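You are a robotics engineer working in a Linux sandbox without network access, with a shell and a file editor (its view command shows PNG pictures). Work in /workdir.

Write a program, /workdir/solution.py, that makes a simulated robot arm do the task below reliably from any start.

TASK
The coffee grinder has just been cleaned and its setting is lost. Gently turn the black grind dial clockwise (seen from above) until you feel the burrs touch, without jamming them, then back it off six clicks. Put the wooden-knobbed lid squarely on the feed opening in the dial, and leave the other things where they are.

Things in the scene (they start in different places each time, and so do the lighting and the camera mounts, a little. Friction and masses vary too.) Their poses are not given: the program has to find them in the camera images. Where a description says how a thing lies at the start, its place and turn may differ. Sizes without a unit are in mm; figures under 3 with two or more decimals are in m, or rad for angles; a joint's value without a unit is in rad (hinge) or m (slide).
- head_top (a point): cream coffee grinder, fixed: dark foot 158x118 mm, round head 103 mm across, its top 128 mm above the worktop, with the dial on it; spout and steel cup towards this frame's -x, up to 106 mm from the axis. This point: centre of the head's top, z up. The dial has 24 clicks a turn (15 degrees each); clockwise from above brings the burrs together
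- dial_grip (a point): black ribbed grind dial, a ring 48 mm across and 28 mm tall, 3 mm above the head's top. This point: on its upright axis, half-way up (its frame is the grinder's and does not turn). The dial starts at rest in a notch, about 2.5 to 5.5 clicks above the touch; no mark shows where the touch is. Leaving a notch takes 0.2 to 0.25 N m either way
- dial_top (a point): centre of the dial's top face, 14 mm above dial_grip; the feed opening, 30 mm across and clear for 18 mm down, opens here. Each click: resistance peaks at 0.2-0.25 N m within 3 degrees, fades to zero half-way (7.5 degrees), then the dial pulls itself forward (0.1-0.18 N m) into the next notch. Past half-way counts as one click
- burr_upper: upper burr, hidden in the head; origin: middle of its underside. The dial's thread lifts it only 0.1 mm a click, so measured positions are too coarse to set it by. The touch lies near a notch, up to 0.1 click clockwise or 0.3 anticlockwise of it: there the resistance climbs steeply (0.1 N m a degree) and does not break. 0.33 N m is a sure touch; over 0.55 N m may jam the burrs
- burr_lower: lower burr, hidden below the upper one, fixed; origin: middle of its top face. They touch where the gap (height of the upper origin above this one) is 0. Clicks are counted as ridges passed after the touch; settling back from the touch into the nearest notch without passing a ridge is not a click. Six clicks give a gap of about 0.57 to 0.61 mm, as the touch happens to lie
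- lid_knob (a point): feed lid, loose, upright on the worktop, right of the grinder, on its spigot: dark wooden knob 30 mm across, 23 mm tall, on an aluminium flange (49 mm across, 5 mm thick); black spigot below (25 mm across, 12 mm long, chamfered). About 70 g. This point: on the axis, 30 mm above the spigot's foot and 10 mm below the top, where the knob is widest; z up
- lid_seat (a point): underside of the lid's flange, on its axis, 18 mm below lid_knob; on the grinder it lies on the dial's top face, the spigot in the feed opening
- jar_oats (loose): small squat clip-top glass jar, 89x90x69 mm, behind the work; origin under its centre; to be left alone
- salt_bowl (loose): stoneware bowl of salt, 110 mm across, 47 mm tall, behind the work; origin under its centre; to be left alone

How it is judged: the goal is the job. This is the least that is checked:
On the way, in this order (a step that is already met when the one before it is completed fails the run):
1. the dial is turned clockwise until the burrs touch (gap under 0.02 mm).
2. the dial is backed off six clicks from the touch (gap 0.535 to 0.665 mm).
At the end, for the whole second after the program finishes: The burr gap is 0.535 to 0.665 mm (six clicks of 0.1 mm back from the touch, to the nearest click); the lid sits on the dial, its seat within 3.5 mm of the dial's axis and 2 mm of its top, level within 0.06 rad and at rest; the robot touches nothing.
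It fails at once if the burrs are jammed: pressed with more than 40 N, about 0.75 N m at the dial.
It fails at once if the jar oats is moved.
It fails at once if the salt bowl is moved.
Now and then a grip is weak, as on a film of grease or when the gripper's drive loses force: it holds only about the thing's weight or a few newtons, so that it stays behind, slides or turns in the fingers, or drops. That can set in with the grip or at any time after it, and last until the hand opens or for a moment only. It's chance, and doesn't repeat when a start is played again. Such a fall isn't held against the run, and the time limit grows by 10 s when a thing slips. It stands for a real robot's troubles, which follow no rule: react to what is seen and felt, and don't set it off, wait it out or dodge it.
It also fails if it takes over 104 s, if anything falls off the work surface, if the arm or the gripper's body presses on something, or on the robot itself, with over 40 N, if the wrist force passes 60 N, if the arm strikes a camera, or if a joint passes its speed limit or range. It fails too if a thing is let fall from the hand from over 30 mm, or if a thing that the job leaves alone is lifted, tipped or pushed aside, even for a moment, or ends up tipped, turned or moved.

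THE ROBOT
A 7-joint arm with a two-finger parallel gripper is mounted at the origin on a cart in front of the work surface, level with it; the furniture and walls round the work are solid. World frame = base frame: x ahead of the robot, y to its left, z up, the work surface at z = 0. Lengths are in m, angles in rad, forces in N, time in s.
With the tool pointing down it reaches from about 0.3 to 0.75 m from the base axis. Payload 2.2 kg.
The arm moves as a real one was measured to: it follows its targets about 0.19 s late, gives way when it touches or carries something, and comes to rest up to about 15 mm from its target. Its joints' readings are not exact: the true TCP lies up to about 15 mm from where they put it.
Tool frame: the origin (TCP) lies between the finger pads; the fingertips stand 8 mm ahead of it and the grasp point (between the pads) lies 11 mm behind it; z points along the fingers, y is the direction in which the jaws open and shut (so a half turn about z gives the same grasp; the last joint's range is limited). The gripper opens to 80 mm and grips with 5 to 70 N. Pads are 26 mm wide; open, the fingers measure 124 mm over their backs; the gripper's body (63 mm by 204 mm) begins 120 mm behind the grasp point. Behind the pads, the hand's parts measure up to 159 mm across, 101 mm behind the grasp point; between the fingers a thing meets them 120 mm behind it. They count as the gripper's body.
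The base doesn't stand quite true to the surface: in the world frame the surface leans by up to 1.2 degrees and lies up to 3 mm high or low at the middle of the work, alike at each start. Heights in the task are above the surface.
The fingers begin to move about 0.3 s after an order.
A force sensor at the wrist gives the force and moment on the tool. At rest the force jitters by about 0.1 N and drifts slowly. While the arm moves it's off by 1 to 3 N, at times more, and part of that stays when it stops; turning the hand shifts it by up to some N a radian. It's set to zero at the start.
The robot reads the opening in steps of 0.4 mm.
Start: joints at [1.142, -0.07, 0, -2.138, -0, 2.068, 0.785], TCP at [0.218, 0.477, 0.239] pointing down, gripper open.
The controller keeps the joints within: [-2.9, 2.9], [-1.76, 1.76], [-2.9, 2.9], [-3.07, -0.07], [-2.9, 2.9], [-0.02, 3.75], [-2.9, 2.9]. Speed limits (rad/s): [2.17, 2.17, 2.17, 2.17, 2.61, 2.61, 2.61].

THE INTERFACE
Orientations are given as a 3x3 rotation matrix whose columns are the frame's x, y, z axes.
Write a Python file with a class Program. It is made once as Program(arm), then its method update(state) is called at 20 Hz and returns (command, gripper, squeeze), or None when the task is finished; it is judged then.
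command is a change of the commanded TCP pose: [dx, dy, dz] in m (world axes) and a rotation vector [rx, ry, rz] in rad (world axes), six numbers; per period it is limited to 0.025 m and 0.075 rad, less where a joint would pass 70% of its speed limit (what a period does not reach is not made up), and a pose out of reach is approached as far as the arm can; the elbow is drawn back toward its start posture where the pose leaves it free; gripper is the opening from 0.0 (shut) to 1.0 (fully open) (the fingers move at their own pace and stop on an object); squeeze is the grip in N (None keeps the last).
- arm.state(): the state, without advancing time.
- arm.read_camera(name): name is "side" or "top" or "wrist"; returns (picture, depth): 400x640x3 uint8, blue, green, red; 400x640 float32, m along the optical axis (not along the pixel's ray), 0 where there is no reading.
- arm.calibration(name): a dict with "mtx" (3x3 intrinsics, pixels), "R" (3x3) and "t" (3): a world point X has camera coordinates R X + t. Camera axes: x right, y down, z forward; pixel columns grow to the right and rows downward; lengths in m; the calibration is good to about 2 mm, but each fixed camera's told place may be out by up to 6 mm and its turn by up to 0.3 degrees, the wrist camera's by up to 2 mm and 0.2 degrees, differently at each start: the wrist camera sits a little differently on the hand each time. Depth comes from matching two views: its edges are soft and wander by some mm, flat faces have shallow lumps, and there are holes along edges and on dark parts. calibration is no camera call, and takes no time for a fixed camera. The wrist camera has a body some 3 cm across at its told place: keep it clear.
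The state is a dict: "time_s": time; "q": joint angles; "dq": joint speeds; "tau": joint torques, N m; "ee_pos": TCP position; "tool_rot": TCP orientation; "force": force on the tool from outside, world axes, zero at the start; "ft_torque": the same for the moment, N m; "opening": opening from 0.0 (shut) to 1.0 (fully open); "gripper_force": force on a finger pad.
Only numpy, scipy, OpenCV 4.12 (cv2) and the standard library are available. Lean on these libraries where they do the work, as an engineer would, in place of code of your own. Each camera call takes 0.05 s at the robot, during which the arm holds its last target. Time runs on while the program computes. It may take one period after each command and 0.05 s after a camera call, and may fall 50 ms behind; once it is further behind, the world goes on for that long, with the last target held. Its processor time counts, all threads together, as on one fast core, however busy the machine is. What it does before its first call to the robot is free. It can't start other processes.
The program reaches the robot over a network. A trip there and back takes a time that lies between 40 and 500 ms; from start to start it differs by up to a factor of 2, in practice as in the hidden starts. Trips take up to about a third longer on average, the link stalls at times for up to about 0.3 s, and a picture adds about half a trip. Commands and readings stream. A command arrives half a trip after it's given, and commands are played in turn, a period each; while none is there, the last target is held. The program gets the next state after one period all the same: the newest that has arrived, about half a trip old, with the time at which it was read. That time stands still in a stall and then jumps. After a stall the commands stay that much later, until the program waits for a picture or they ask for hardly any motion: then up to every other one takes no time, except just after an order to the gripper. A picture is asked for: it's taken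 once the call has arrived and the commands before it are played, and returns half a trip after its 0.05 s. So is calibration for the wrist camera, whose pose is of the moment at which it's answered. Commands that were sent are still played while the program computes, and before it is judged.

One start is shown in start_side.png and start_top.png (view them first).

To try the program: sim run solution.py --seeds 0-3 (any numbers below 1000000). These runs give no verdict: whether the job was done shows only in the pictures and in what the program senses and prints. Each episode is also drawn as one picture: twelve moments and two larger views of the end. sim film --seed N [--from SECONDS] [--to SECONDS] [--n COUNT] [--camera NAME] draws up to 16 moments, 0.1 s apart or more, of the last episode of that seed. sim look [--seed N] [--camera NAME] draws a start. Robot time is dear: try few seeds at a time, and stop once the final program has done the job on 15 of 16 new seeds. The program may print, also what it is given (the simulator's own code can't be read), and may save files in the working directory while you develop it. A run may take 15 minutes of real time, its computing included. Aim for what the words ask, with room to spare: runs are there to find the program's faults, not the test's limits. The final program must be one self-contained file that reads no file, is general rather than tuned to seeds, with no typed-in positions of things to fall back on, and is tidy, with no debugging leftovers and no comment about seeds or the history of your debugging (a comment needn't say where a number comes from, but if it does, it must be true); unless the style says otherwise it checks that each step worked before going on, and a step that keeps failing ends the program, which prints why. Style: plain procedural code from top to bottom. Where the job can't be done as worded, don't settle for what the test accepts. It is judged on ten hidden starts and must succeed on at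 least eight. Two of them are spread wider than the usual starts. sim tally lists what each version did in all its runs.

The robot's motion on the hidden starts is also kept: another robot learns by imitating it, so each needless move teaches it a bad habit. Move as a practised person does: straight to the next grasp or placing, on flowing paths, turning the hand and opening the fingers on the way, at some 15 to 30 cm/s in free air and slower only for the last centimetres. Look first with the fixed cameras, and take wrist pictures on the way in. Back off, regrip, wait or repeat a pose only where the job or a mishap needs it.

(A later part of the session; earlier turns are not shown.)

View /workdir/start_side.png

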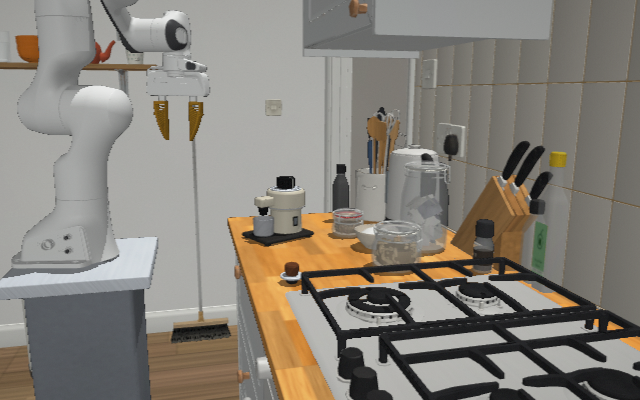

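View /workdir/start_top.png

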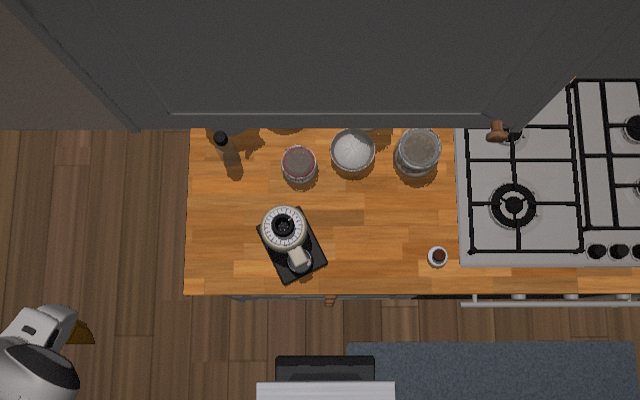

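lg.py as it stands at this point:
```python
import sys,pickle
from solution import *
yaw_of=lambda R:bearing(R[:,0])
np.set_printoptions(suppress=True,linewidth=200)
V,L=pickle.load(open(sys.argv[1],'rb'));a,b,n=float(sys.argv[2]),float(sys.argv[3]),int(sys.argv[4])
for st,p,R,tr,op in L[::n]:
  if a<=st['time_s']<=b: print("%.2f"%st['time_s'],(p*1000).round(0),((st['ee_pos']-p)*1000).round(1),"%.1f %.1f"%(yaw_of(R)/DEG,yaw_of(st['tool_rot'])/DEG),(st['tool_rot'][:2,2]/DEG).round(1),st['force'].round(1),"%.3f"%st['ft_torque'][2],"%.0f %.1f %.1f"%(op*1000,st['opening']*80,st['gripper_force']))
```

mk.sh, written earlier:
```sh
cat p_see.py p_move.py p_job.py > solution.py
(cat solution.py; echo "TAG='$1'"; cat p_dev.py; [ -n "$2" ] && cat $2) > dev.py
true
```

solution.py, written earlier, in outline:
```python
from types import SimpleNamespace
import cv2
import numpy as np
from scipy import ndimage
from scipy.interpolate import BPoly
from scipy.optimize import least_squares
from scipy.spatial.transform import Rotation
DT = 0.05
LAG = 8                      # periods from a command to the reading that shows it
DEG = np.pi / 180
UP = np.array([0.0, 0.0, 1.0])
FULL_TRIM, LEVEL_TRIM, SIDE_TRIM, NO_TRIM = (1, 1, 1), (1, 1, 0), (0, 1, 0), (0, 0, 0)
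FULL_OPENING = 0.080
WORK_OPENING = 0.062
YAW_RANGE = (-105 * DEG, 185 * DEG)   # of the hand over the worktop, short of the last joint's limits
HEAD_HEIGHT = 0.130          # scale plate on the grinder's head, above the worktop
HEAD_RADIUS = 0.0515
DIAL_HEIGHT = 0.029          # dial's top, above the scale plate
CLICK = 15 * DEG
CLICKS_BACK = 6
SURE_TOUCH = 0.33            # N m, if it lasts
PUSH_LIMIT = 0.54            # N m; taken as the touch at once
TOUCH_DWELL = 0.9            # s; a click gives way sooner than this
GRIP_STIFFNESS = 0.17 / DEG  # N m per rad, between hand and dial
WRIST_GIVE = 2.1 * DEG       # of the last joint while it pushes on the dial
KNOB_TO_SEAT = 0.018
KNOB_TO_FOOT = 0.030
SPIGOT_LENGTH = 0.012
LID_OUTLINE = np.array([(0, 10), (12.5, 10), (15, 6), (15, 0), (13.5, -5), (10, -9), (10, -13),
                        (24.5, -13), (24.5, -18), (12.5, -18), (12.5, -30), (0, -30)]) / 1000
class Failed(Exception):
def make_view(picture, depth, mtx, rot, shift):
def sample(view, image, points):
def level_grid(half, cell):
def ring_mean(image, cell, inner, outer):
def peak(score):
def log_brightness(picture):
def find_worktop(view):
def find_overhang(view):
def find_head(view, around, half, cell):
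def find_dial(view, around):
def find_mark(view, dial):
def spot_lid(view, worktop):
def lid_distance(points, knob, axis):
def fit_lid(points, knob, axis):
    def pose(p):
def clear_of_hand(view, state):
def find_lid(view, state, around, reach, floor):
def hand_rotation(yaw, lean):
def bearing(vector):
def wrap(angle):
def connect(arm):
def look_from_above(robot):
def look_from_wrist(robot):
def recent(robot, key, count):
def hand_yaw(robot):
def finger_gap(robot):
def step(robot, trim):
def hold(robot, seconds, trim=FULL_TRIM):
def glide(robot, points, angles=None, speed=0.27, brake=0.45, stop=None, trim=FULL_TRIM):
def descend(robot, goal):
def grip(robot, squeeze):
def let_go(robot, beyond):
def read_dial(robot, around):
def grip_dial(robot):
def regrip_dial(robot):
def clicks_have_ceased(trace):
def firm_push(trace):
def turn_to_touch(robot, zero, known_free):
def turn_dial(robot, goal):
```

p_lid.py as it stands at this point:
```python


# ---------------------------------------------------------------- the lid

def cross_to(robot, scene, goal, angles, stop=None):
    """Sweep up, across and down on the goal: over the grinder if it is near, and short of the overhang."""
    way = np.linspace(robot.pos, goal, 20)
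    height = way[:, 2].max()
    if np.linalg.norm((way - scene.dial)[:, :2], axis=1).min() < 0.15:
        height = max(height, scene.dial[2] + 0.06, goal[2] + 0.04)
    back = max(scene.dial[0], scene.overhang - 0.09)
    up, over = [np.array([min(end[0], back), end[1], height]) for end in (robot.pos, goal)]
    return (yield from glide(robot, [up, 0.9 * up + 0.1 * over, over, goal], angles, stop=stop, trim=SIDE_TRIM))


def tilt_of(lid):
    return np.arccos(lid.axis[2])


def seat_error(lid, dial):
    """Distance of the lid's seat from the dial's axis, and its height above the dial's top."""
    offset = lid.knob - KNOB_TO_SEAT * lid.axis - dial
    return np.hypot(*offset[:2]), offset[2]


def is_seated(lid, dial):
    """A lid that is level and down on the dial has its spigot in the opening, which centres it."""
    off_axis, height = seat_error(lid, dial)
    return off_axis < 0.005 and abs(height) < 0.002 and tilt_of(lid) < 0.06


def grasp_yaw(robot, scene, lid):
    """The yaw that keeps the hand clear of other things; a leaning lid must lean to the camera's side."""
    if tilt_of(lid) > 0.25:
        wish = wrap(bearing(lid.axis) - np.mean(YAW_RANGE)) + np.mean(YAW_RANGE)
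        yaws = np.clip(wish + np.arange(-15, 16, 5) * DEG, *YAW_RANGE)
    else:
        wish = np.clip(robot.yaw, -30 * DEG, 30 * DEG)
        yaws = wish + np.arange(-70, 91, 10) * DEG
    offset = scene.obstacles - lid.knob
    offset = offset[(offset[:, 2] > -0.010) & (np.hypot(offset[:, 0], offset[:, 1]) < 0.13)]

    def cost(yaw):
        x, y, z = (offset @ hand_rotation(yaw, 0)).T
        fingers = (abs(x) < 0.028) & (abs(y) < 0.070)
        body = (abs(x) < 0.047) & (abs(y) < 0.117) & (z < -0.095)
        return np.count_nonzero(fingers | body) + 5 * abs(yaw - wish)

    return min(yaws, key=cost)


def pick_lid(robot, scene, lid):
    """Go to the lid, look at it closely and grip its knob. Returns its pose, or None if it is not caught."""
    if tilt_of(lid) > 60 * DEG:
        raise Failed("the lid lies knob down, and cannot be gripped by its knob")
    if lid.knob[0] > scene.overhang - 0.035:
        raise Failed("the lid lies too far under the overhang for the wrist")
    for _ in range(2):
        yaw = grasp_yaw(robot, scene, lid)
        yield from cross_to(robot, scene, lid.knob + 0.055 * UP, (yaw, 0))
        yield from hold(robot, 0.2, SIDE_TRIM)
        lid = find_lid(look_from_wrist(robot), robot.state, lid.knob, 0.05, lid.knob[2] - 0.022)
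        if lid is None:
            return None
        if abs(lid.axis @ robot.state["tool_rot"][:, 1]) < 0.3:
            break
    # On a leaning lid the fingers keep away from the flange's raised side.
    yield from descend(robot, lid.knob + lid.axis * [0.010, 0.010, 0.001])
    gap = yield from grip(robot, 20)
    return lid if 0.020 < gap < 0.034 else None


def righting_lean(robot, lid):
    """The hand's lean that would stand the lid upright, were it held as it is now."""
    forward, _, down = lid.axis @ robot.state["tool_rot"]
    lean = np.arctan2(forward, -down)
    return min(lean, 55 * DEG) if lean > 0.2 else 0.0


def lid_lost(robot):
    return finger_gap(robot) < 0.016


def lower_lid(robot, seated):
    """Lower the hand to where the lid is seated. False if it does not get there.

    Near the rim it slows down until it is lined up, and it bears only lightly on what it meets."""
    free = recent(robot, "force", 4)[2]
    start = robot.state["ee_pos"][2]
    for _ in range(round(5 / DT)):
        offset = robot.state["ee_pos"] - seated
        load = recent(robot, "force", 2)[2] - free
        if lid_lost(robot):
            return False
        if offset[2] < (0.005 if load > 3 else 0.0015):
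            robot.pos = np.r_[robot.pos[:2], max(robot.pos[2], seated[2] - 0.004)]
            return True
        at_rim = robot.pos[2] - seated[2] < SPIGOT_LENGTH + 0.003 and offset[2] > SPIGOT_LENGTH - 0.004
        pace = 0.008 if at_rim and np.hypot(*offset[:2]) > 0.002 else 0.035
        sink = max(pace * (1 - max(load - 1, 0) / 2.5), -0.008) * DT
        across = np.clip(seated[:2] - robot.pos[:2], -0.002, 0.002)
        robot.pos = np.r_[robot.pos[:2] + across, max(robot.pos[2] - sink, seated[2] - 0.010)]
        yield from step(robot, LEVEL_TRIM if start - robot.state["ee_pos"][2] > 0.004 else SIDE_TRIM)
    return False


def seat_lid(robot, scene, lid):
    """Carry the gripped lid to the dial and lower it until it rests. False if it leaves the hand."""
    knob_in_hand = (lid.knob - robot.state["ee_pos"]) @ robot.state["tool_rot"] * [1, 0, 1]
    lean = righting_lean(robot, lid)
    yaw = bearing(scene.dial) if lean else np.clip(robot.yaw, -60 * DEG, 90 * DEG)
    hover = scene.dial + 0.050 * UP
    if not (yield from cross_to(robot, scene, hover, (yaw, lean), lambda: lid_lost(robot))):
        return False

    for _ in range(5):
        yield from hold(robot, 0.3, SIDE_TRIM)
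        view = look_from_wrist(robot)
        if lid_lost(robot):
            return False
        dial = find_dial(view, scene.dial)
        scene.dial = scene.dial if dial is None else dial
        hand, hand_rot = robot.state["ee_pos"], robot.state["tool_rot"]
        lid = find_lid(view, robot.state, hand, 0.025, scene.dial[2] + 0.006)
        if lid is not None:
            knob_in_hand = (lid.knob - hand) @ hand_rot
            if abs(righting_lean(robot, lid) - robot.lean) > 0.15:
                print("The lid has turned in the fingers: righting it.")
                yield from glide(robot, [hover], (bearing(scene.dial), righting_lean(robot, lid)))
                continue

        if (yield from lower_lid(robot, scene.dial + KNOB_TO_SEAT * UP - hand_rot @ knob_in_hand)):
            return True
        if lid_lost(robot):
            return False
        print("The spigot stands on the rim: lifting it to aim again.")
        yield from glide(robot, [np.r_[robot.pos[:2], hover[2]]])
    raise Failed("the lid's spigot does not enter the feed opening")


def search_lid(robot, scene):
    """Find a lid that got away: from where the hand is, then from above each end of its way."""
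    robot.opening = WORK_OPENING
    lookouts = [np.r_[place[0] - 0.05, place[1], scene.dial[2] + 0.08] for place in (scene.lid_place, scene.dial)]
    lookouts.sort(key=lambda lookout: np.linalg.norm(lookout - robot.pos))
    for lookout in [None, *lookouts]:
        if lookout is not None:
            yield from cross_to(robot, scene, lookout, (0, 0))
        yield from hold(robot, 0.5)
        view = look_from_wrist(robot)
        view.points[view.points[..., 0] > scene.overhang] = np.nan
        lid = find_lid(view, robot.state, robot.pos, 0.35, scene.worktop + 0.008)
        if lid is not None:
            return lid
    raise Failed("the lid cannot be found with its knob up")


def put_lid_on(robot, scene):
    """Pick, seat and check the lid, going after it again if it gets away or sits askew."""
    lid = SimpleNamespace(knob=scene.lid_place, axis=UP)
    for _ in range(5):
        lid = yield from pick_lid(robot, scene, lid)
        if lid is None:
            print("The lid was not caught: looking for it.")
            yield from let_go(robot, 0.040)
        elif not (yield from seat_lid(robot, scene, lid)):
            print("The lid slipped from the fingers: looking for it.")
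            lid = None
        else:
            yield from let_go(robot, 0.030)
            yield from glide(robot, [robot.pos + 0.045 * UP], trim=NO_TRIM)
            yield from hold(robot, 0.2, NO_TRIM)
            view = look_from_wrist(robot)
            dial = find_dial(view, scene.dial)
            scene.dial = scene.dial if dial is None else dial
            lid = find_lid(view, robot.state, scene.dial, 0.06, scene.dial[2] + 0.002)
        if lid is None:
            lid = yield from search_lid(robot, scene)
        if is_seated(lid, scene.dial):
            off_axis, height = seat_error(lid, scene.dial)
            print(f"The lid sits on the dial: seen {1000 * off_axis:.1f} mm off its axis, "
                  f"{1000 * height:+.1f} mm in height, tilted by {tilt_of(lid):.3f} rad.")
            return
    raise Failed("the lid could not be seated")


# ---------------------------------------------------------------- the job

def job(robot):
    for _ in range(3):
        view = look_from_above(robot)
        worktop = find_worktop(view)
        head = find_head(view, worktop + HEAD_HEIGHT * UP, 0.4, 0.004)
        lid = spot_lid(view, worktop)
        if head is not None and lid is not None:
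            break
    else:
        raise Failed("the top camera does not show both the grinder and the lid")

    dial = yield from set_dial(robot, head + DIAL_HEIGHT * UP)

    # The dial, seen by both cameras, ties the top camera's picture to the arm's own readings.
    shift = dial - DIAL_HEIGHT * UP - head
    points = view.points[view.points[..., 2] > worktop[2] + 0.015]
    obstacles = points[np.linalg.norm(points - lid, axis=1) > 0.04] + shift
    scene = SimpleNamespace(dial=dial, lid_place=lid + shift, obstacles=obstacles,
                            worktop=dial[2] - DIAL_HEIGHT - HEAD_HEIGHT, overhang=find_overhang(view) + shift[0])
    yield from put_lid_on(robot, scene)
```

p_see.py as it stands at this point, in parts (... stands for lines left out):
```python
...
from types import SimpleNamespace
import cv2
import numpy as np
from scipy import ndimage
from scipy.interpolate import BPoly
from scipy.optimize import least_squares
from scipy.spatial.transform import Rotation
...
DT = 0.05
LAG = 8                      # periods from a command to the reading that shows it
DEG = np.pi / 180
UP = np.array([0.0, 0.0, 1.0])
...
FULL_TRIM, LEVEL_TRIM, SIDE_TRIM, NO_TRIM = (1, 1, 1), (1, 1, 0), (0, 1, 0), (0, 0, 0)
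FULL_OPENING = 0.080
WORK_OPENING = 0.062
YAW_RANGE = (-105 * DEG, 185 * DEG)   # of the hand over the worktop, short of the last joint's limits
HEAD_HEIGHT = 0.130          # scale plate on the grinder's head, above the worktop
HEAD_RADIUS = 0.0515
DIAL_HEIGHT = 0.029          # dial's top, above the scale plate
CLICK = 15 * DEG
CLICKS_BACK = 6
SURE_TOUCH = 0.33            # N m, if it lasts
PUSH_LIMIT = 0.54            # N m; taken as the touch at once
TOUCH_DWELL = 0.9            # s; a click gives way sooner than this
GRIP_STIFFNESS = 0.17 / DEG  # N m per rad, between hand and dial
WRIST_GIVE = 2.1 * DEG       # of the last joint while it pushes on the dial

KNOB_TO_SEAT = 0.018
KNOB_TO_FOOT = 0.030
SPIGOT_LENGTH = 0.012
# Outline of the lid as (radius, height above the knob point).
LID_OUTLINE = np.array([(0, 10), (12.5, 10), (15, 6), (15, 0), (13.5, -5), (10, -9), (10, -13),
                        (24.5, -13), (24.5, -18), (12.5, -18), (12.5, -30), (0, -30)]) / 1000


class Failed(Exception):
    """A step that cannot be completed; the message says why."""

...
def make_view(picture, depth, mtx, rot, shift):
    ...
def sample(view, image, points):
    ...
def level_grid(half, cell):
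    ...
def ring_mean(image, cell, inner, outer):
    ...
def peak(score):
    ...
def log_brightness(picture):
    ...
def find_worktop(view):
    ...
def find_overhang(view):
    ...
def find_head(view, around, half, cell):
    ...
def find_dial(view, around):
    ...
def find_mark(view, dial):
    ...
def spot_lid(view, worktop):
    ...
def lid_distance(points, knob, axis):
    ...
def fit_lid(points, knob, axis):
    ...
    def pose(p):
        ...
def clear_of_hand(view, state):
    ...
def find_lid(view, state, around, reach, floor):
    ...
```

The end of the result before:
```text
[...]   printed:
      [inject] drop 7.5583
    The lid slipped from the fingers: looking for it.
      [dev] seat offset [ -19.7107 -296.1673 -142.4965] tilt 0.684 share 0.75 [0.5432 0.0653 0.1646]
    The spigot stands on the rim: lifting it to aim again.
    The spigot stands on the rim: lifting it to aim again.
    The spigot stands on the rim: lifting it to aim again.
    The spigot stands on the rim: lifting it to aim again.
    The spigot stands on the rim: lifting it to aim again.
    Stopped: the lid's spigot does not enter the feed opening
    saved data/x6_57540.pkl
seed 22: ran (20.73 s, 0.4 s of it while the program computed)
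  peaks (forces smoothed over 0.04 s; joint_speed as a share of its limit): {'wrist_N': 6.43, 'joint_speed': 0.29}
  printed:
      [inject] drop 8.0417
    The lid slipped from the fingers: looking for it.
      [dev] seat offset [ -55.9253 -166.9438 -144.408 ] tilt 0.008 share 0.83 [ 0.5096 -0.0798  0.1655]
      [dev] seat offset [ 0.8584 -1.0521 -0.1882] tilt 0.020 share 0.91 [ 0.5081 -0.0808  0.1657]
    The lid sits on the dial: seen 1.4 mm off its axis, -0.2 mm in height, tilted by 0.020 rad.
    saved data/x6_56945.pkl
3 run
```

```bash
cd /workdir; cat > t12.py <<'E'
from solution import *
import pickle,sys
exec(open('t5.py').read().split('rows=[]')[1].split('for f in')[0])
np.set_printoptions(suppress=True,linewidth=200,precision=1)
rows=[]
for f in sys.argv[1:]:
    V,L=pickle.load(open(f,'rb'));d0=find_dial(make_view(*V[1][0]),V[1][1]['ee_pos']-.05*UP);row=[]
    for a,st in V:
        if st is None or not .2<st['opening']<.4 or st['ee_pos'][2]<.19 or len(row)==4: continue
        v=make_view(*a);d=find_dial(v,d0);l=find_lid(v,st,st['ee_pos'],.025,d0[2]+.006)
        if l is None: print('none');continue
        k,ax=l.knob,l.axis;print(st['time_s'],d*1000,(k-st['ee_pos'])@st['tool_rot']*1000,ax*100,round(l.share,2),st['tool_rot'][:,2]*100,st['opening']*80)
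        q=v.mtx@(v.rot@k+v.shift);o=(q[:2]/q[2]).astype(int)-[62,40];S=4
        I=cv2.resize((255*(v.picture[o[1]:o[1]+125,o[0]:o[0]+125]/255)**.6).astype('u1'),None,fx=S,fy=S,interpolation=cv2.INTER_CUBIC)
        circ(I,v,k,.015,ax,(0,255,0),o,S);circ(I,v,k-.013*ax,.0245,ax,(0,0,255),o,S);circ(I,v,d,.024,UP,(255,255,0),o,S)
        row.append(I)
    while len(row)<4: row.append(row[0]*0)
    rows.append(np.hstack(row))
cv2.imwrite('a.png',np.vstack(rows))
E
python3 t12.py data/x6_57540.pkl data/x6_56823.pkl data/x4_54204.pkl; python3 lg.py data/x6_57540.pkl 15 24 4
```

View /workdir/a.png

```text
none
15.00 [540. -41. 244.] [ 15.9 -90.5  -4.3] 2.1 -6.1 [21.8 -2.4] [ 1.2 -0.7  0.8] 0.025 0 24.0 20.0
15.20 [542.  11. 238.] [ 12.5 -86.1   2.9] 5.3 -0.9 [27.5 -0.5] [-0.8  0.6 -0.4] 0.040 0 24.0 20.0
15.40 [543.  48. 229.] [  8.7 -69.    9.2] 6.6 3.3 [31.8  1.7] [ 0.8 -1.4  0. ] 0.034 0 24.0 20.0
15.60 [543.  64. 218.] [  3.7 -36.8  14.2] 6.8 6.9 [34.2  3.6] [ 0.5 -0.8 -1.8] 0.099 0 24.0 20.0
15.80 [543.  65. 215.] [-0.3 -9.1 10.9] 6.9 8.3 [35.   4.4] [0.8 0.8 0.6] 0.094 0 24.0 20.0
15.99 [543.  65. 215.] [-0.8 -2.1  1.9] 6.9 8.2 [35.1  4.4] [ 0.5  0.1 -1. ] 0.008 0 24.0 20.0
16.38 [549.  65. 209.] [-6.1 -1.4  3.4] 6.9 7.6 [35.   4.3] [ 1.1 -0.4 -0.2] -0.014 0 24.0 20.0
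16.58 [549.  65. 204.] [-5.4 -1.6  8.9] 6.9 7.6 [35.1  4.3] [ 0.8 -0.9  0. ] 0.013 0 24.0 20.0
16.78 [549.  65. 202.] [-3.7 -1.8  5.1] 6.9 7.6 [35.2  4.2] [ 0.6 -0.7  0. ] -0.009 0 24.0 20.0
16.98 [549.  65. 201.] [-3.1 -0.7  0.7] 6.9 7.6 [35.1  4.2] [ 1.  -0.4 -0.3] -0.013 0 24.0 20.0
17.18 [549.  65. 199.] [-2.6 -0.4  0.3] 6.9 7.7 [35.   4.2] [ 1.  -0.2  0.2] 0.008 0 24.0 20.0
17.38 [549.  65. 194.] [-1.6 -0.5  4.7] 6.9 7.7 [35.1  4.2] [-0.  -0.5  0.6] 0.039 0 24.0 20.0
17.58 [549.  65. 190.] [-0.6 -0.3  8.8] 6.9 7.7 [35.3  4.2] [-0.8  0.   2. ] 0.030 0 24.0 20.0
17.78 [549.  65. 191.] [1.5 0.2 7.4] 6.9 7.7 [35.7  4.2] [-2.3 -0.5  4.6] 0.018 0 24.0 20.0
17.98 [549.  65. 192.] [2.5 0.5 5.8] 6.9 7.7 [35.8  4.3] [-2.2 -0.7  4.5] -0.002 0 24.0 20.0
18.18 [549.  65. 194.] [2.7 0.6 4.4] 6.9 7.7 [35.8  4.3] [-2.2 -0.9  3.8] -0.057 0 24.0 20.0
18.38 [549.  65. 195.] [2.8 0.7 2.9] 6.9 7.7 [35.9  4.3] [-2.1 -1.6  3.3] -0.127 0 24.0 20.0
18.58 [549.  65. 197.] [2.9 0.8 1.7] 6.9 7.7 [35.9  4.3] [-2.2 -1.9  3. ] -0.163 0 24.0 20.0
18.78 [549.  65. 198.] [2.9 0.8 0.3] 6.9 7.7 [35.9  4.3] [-2.1 -1.9  3.4] -0.176 0 24.0 20.0
18.98 [549.  65. 199.] [ 2.9  0.8 -1. ] 6.9 7.7 [35.9  4.3] [-2.2 -1.8  3.1] -0.124 0 24.0 20.0
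19.18 [549.  65. 199.] [ 2.6  0.8 -0.7] 6.9 7.7 [35.9  4.3] [-1.4 -1.5  2.2] -0.113 0 24.0 20.0
19.38 [549.  65. 197.] [2.1 0.7 1.3] 6.9 7.7 [35.8  4.3] [-1.  -1.5  2.1] -0.090 0 24.0 20.0
19.58 [549.  65. 196.] [1.8 0.6 2.1] 6.9 7.8 [35.8  4.3] [-0.8 -0.8  2.7] 0.003 0 24.0 20.0
19.78 [549.  65. 197.] [1.7 0.6 0.9] 6.9 7.8 [35.8  4.3] [-0.8 -0.5  3.3] 0.068 0 24.0 20.0
19.98 [549.  65. 198.] [1.5 0.6 0. ] 6.9 7.8 [35.8  4.3] [-0.2 -0.6  2.7] 0.065 0 24.0 20.0
20.18 [549.  65. 197.] [1.2 0.5 1.3] 6.9 7.8 [35.8  4.3] [-0.3 -0.5  2.2] 0.053 0 24.0 20.0
20.38 [549.  65. 195.] [1.  0.5 2.8] 6.9 7.8 [35.8  4.3] [-0.2 -0.3  2.3] 0.118 0 24.0 20.0
20.58 [549.  65. 195.] [0.9 0.4 2.9] 6.9 7.8 [35.8  4.3] [-0.3 -0.1  2.9] 0.181 0 24.0 20.0
20.78 [549.  65. 196.] [0.9 0.4 1.8] 6.9 7.8 [35.8  4.3] [-0.3  0.1  3.1] 0.200 0 24.0 20.0
20.98 [549.  65. 197.] [0.8 0.5 1.1] 6.9 7.8 [35.8  4.3] [-0.1  0.2  2.7] 0.192 0 24.0 20.0
21.18 [549.  65. 197.] [0.7 0.4 1.7] 6.9 7.8 [35.8  4.3] [0.3 0.1 2.3] 0.187 0 24.0 20.0
21.38 [549.  65. 205.] [ 0.5  0.4 -7. ] 6.9 7.8 [35.8  4.3] [0.4 0.3 2.3] 0.197 0 24.0 20.0
21.58 [549.  65. 215.] [  0.6   0.3 -15.9] 6.9 7.8 [35.9  4.3] [ 0.4 -0.9 -0.1] 0.023 0 24.0 20.0
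21.78 [549.  65. 215.] [  0.1   0.2 -10.8] 6.9 7.7 [35.9  4.3] [ 0.7 -0.1 -0.6] -0.011 0 24.0 20.0
21.98 [549.  65. 213.] [ 0.4  0.4 -1.4] 6.9 7.7 [36.2  4.4] [ 0.7 -0.4 -0.8] 0.011 0 24.0 20.0
22.43 [549.  65. 206.] [0.3 0.6 6.8] 6.9 7.7 [36.2  4.4] [ 1.2 -0.5 -0.5] 0.011 0 24.0 20.0
22.63 [549.  65. 200.] [-2.1 -0.3  9.4] 6.9 7.7 [36.   4.4] [ 0.9 -0.3  0. ] 0.016 0 24.0 20.0
22.83 [549.  65. 199.] [-5.5 -2.5  6. ] 6.9 7.6 [35.6  4.2] [ 1.1 -0.1  1.9] 0.077 0 24.0 20.0
23.03 [549.  65. 198.] [-5.2 -2.2  6.7] 6.9 7.6 [35.7  4.2] [ 1.2 -0.3  1.9] 0.024 0 24.0 20.0
23.23 [549.  65. 197.] [-5.5 -2.   5. ] 6.9 7.6 [35.5  4.2] [ 1.2 -0.1  0.3] -0.012 0 24.0 20.0
23.43 [549.  65. 194.] [-5.1 -1.7  4.8] 6.9 7.6 [35.4  4.2] [ 1.5 -0.1  0.4] 0.029 0 24.0 20.0
23.63 [549.  65. 190.] [-3.7 -1.2  8.1] 6.9 7.6 [35.4  4.2] [-0.5 -0.7  2.4] -0.049 0 24.0 20.0
23.83 [549.  65. 191.] [-2.4 -0.9  7.2] 6.9 7.6 [35.7  4.2] [-2.5 -0.3  4.7] 0.044 0 24.0 20.0
Traceback (most recent call last):
  File "/workdir/t12.py", line 12, in <module>
    k,ax=l.knob,l.axis;print(st['time_s'],d*1000,(k-st['ee_pos'])@st['tool_rot']*1000,ax*100,round(l.share,2),st['tool_rot'][:,2]*100,st['opening']*80)
                                          ~^~~~~
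TypeError: unsupported operand type(s) for *: 'NoneType' and 'int'
```

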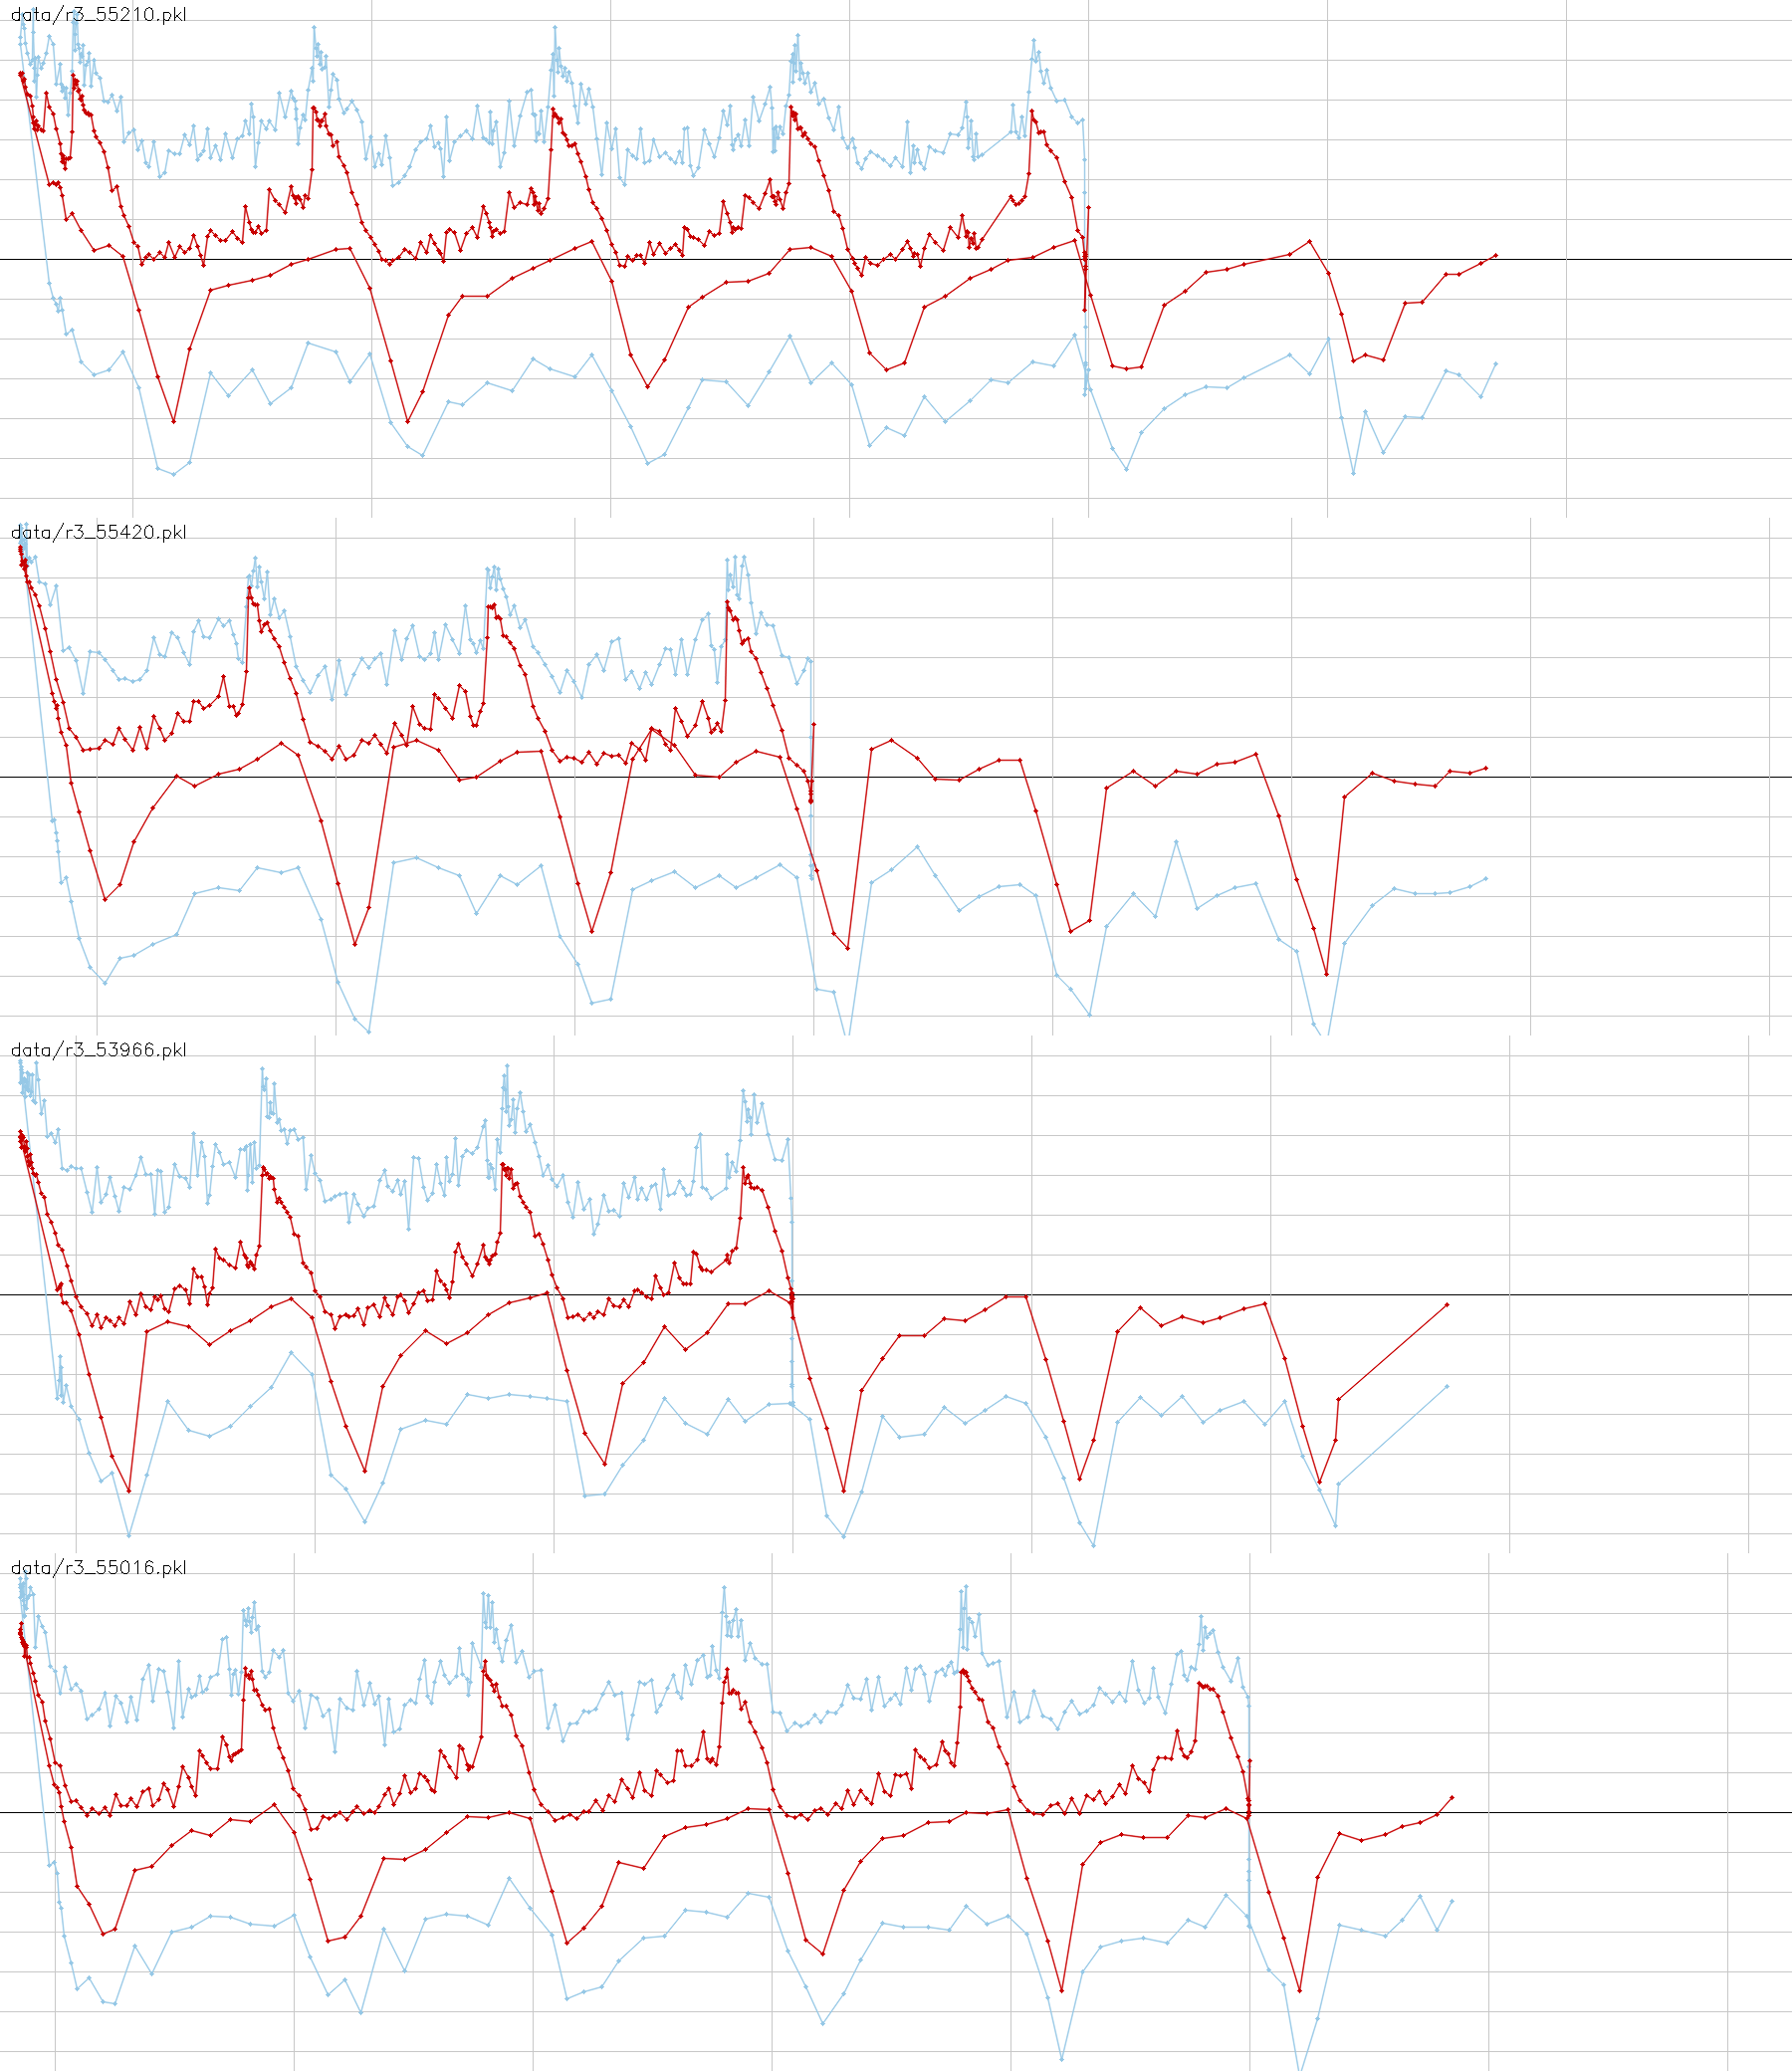

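```bash
cd /workdir; sed -i 's/k,ax=l.knob,l.axis;print/k,ax=l.knob,l.axis;print("dial found",d is not None,end=" ");d=d0 if d is None else d;print/; s/-\[62,40\];S=4/-[80,70];S=3/; s/+125/+160/g' t12.py; python3 t12.py data/x6_57540.pkl data/x6_56823.pkl data/x4_54204.pkl
```

View /workdir/a.png

```text
none
dial found False 16.2833 [543.5  64.9 164.6] [-9.5 -1.5  3. ] [  3.8 -16.9  98.5] 0.89 [ 61.1   7.5 -78.8] 24.029813664596272
dial found False 22.1667 [543.5  64.9 164.6] [-9.3 -1.4  3. ] [  1.2 -14.4  99. ] 0.9 [ 63.2   7.7 -77.1] 24.029813664596272
dial found False 28.1167 [543.5  64.9 164.6] [-9.8 -1.2  2.7] [  8.5 -15.4  98.4] 0.89 [ 62.6   7.5 -77.7] 24.029813664596272
dial found False 34.0 [543.5  64.9 164.6] [-9.7 -1.5  2.6] [  8.2 -15.8  98.4] 0.88 [ 62.6   7.5 -77.7] 24.029813664596272
none
dial found False 18.575 [491.7  25.7 161.8] [-7.2 -0.9  2.2] [ 1.5 -5.2 99.9] 0.9 [ 63.3   3.1 -77.4] 26.617639751552794
dial found False 24.4667 [491.7  25.7 161.8] [-7.2 -1.4  2.3] [-0.9 -5.2 99.9] 0.91 [ 64.9   3.9 -75.9] 26.617639751552794
dial found False 30.35 [491.7  25.7 161.8] [-7.4 -1.5  2.2] [ 0.1 -7.1 99.8] 0.9 [ 64.9   4.  -76. ] 26.617639751552794
none
dial found False 43.3333 [498.5 183.4 167.2] [-7.2 -0.8  4.1] [ -3.6 -12.2  99.2] 0.88 [ 59.4  21.5 -77.5] 24.029813664596272
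dial found False 49.4583 [498.5 183.4 167.2] [-7.4 -0.6  4. ] [ -2.  -13.   99.1] 0.89 [ 61.3  22.5 -75.8] 24.029813664596272
```

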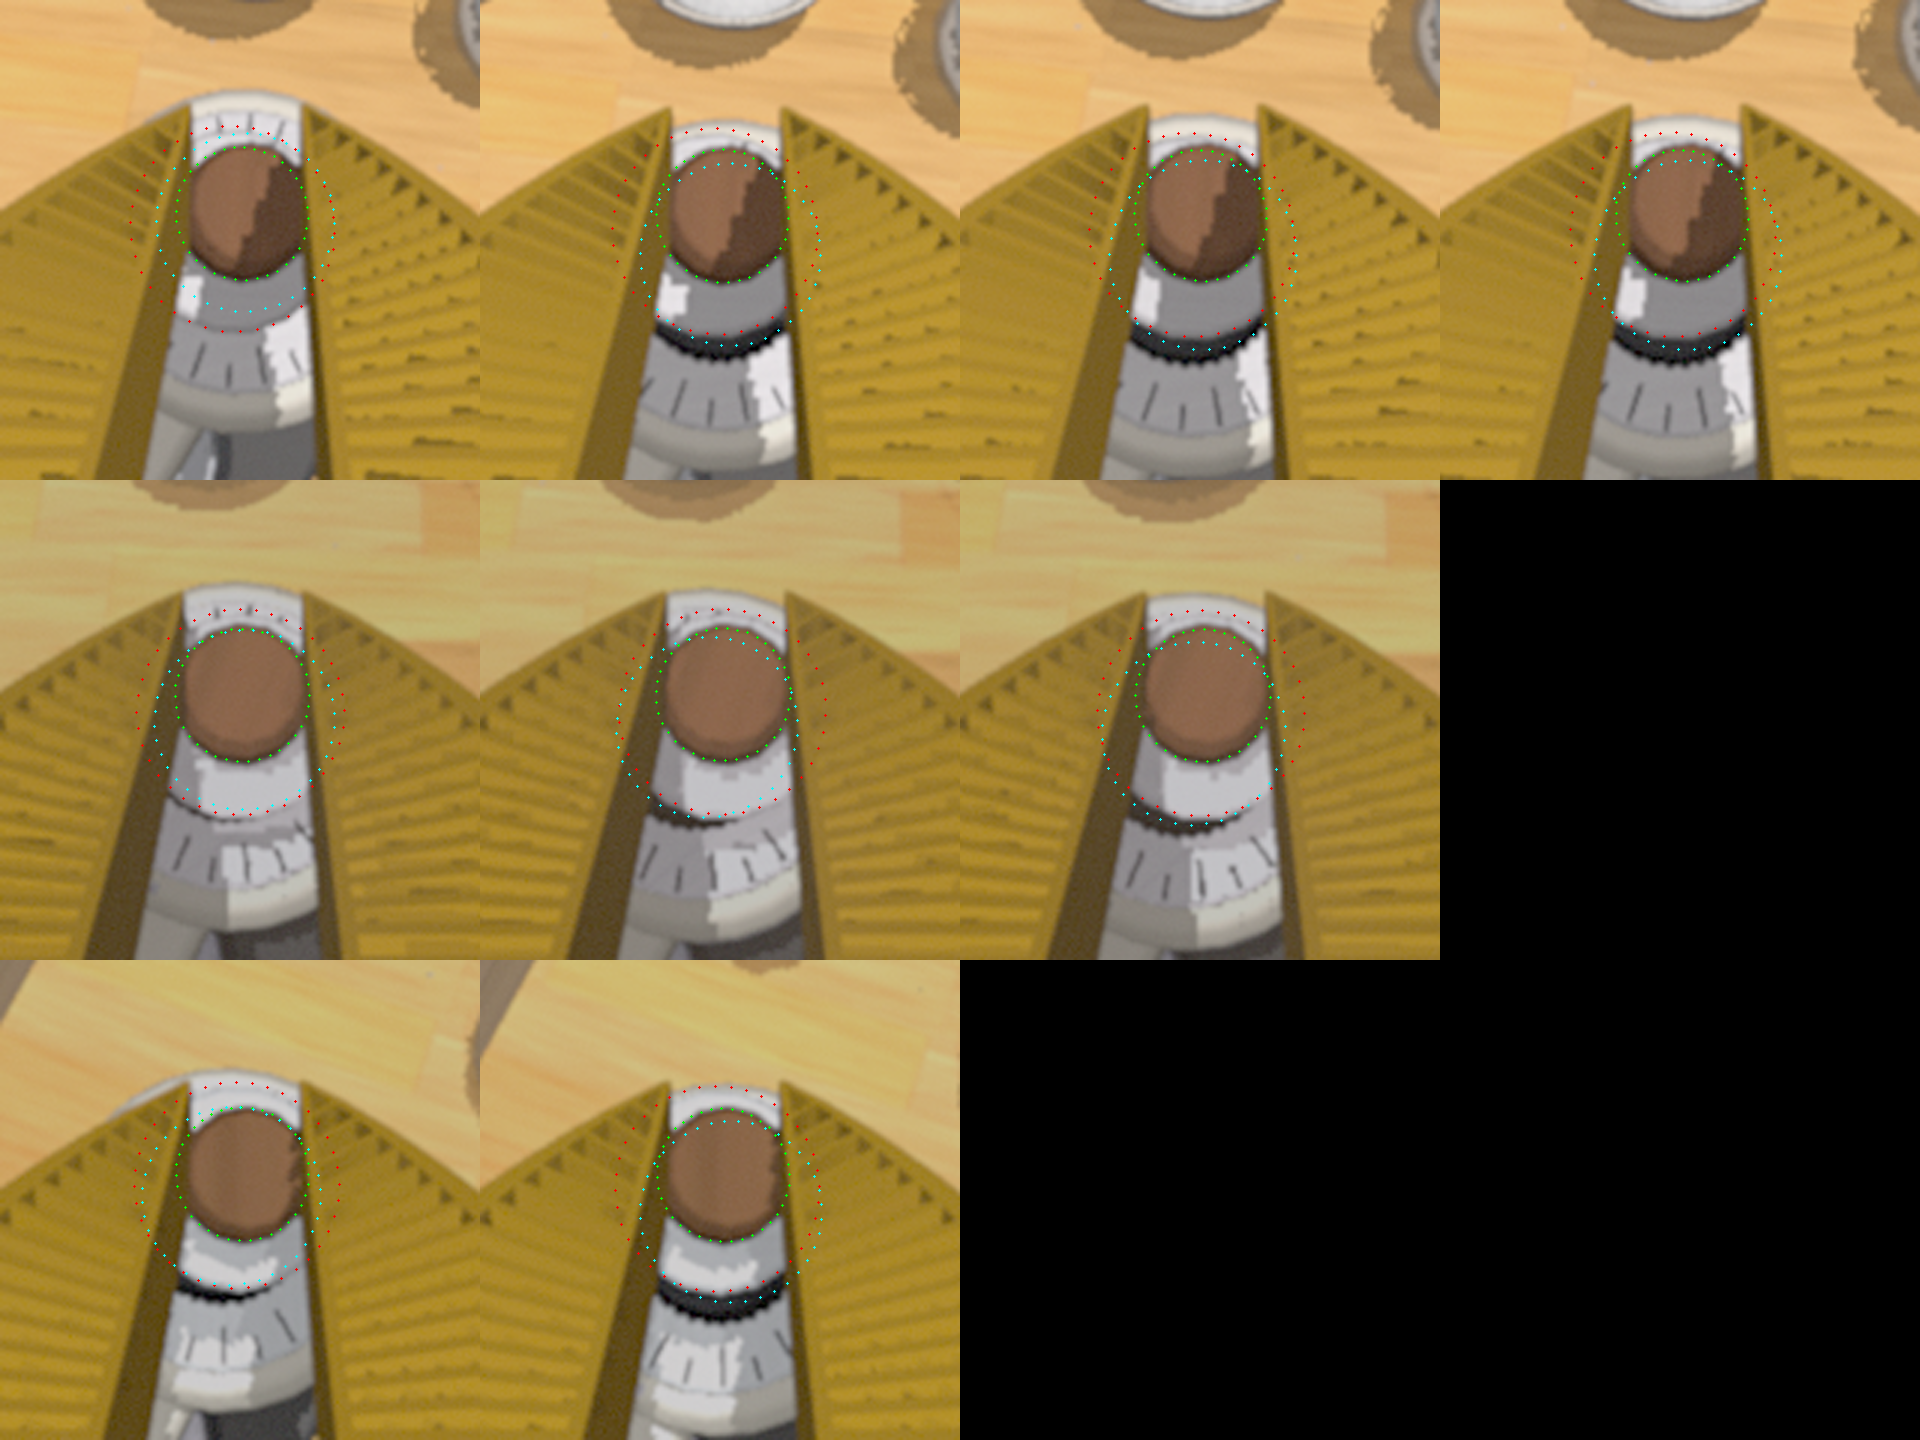

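```bash
cd /workdir; python3 - <<'E'
s=open('p_lid.py').read()
s=s.replace("lid.axis * [0.010, 0.010, 0.001]","lid.axis * [0.007, 0.007, 0.001]")
a=s.index("def righting_lean");b=s.index("def lid_lost")
s=s[:a]+s[b:]
s=s.replace("if tilt_of(lid) > 0.25:","if tilt_of(lid) > LEANING:")
a=s.index("def seat_lid");b=s.index("def search_lid")
s=s[:a]+'''def stand_lid_up(robot, scene, lid):
    """Set a lid that is held leaning upright on the worktop, where it stood at first.

    The hand rights it by leaning towards the robot and away from the grinder."""
    forward, _, down = lid.axis @ robot.state["tool_rot"]
    angles = 35 * DEG, np.clip(np.arctan2(forward, -down), 0, 55 * DEG)
    if not (yield from cross_to(robot, scene, scene.lid_place + 0.045 * UP, angles, lambda: lid_lost(robot))):
        return
    yield from glide(robot, [scene.lid_place + 0.020 * UP], speed=0.08)
    free = recent(robot, "force", 4)[2]
    yield from glide(robot, [scene.lid_place - 0.025 * UP], speed=0.025, trim=NO_TRIM,
                     stop=lambda: recent(robot, "force", 2)[2] - free > 3.5)
    yield from let_go(robot, 0.040)
    yield from glide(robot, [robot.pos + 0.060 * UP], (robot.yaw, 0))


def seat_lid(robot, scene, lid):
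    """Carry the gripped lid to the dial and lower it in. False if it is lost or has to be set down."""
    hand_to_knob = lid.knob - robot.state["ee_pos"]
    hover = scene.dial + 0.050 * UP
    if tilt_of(lid) < LEANING:
        yield from cross_to(robot, scene, hover, (robot.yaw, 0), lambda: lid_lost(robot))
    for _ in range(4):
        if lid_lost(robot):
            print("The lid slipped from the fingers.")
            return False
        if tilt_of(lid) >= LEANING:
            print("The lid leans in the fingers: standing it up to grip it afresh.")
            yield from stand_lid_up(robot, scene, lid)
            return False

        yield from hold(robot, 0.3, SIDE_TRIM)
        view = look_from_wrist(robot)
        dial = find_dial(view, scene.dial)
        scene.dial = scene.dial if dial is None else dial
        seen = find_lid(view, robot.state, robot.state["ee_pos"], 0.025, scene.dial[2] + 0.006)
        if seen is not None:
            lid, hand_to_knob = seen, seen.knob - robot.state["ee_pos"]
        if tilt_of(lid) >= LEANING:
            continue
        if (yield from lower_lid(robot, scene.dial + KNOB_TO_SEAT * UP - hand_to_knob)):
            return True
        print("The lid did not go in: lifting the hand to look again.")
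        yield from glide(robot, [np.r_[robot.pos[:2], hover[2]]])
    raise Failed("the lid's spigot does not enter the feed opening")


'''+s[b:]
s=s.replace('''            print("The lid slipped from the fingers: looking for it.")
''','').replace('"The lid was not caught: looking for it."','"The lid was not caught."')
s=s.replace('''    lid = SimpleNamespace(knob=scene.lid_place, axis=UP)
    for _ in range(5):''','''    lid = SimpleNamespace(knob=scene.lid_place, axis=UP)
    for _ in range(6):''')
open('p_lid.py','w').write(s)
s=open('p_see.py').read()
s=s.replace("SPIGOT_LENGTH = 0.012\n","SPIGOT_LENGTH = 0.012\nLEANING = 0.25               # rad; a lid tilted further is stood up before it is placed\n")
open('p_see.py','w').write(s)
E
sh mk.sh x6 x6.py; for s in 21 4 6-7; do sim run dev.py --seeds $s | grep -v -e saved; done
```

```text
seed 21: ran (30.99 s, 0.57 s of it while the program computed)
  peaks (forces smoothed over 0.04 s; joint_speed as a share of its limit): {'wrist_N': 11.74, 'joint_speed': 0.7}
  printed:
      [inject] drop 7.4667
    The lid slipped from the fingers.
      [dev] seat offset [ -17.7113 -293.4278 -141.7777] tilt 0.714 share 0.80 [0.5432 0.0653 0.1646]
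    The lid leans in the fingers: standing it up to grip it afresh.
      [dev] seat offset [ -40.0955 -281.035  -145.0012] tilt 0.016 share 0.91 [0.5432 0.0653 0.1646]
      [dev] seat offset [ 0.5175 -0.7833 -0.0478] tilt 0.022 share 0.92 [0.5427 0.0638 0.1648]
    The lid sits on the dial: seen 0.9 mm off its axis, -0.0 mm in height, tilted by 0.022 rad.
seed 21 drawn, picture: /workdir/pics/film_48_21.png
1 run
seed 4: ran (36.65 s, 0.81 s of it while the program computed)
  peaks (forces smoothed over 0.04 s; joint_speed as a share of its limit): {'wrist_N': 11.18, 'joint_speed': 0.71}
  printed:
      [inject] drop 7.425
    The lid slipped from the fingers.
      [dev] seat offset [ -46.2456 -163.8632 -143.8946] tilt 0.709 share 0.79 [0.4918 0.0257 0.1619]
    The lid leans in the fingers: standing it up to grip it afresh.
      [dev] seat offset [ -70.1215 -152.0873 -145.1841] tilt 0.015 share 0.91 [0.4918 0.0257 0.1619]
    The lid did not go in: lifting the hand to look again.
      [dev] seat offset [1.3517 2.6143 0.3798] tilt 0.012 share 0.88 [0.4913 0.0252 0.1621]
    The lid sits on the dial: seen 2.9 mm off its axis, +0.4 mm in height, tilted by 0.012 rad.
seed 4 drawn, picture: /workdir/pics/film_49_4.png
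1 run
seed 6: ran (22.27 s, 0.95 s of it while the program computed)
  peaks (forces smoothed over 0.04 s; joint_speed as a share of its limit): {'wrist_N': 7.06, 'joint_speed': 0.28}
  printed:
      [inject] drop 8.025
    The lid slipped from the fingers.
      [dev] seat offset [   9.4564 -310.2383 -146.0272] tilt 0.031 share 0.83 [0.4984 0.1834 0.1671]
      [dev] seat offset [ 2.5492  0.409  -0.3964] tilt 0.017 share 0.93 [0.4984 0.1824 0.1669]
    The lid sits on the dial: seen 2.6 mm off its axis, -0.4 mm in height, tilted by 0.017 rad.
seed 7: ran (20.57 s, 1.29 s of it while the program computed)
  peaks (forces smoothed over 0.04 s; joint_speed as a share of its limit): {'wrist_N': 5.59, 'joint_speed': 0.31}
  printed:
      [inject] drop 7.7083
    The lid slipped from the fingers.
      [dev] seat offset [ -27.4247 -201.5686 -145.7447] tilt 0.025 share 0.84 [0.4974 0.1308 0.1657]
      [dev] seat offset [ 2.6837 -0.7091 -0.1516] tilt 0.007 share 0.90 [0.4969 0.1298 0.1659]
    The lid sits on the dial: seen 2.8 mm off its axis, -0.2 mm in height, tilted by 0.007 rad.
seed 6 drawn, picture: /workdir/pics/film_51_6.png
seed 7 drawn, picture: /workdir/pics/film_51_7.png
2 run
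```

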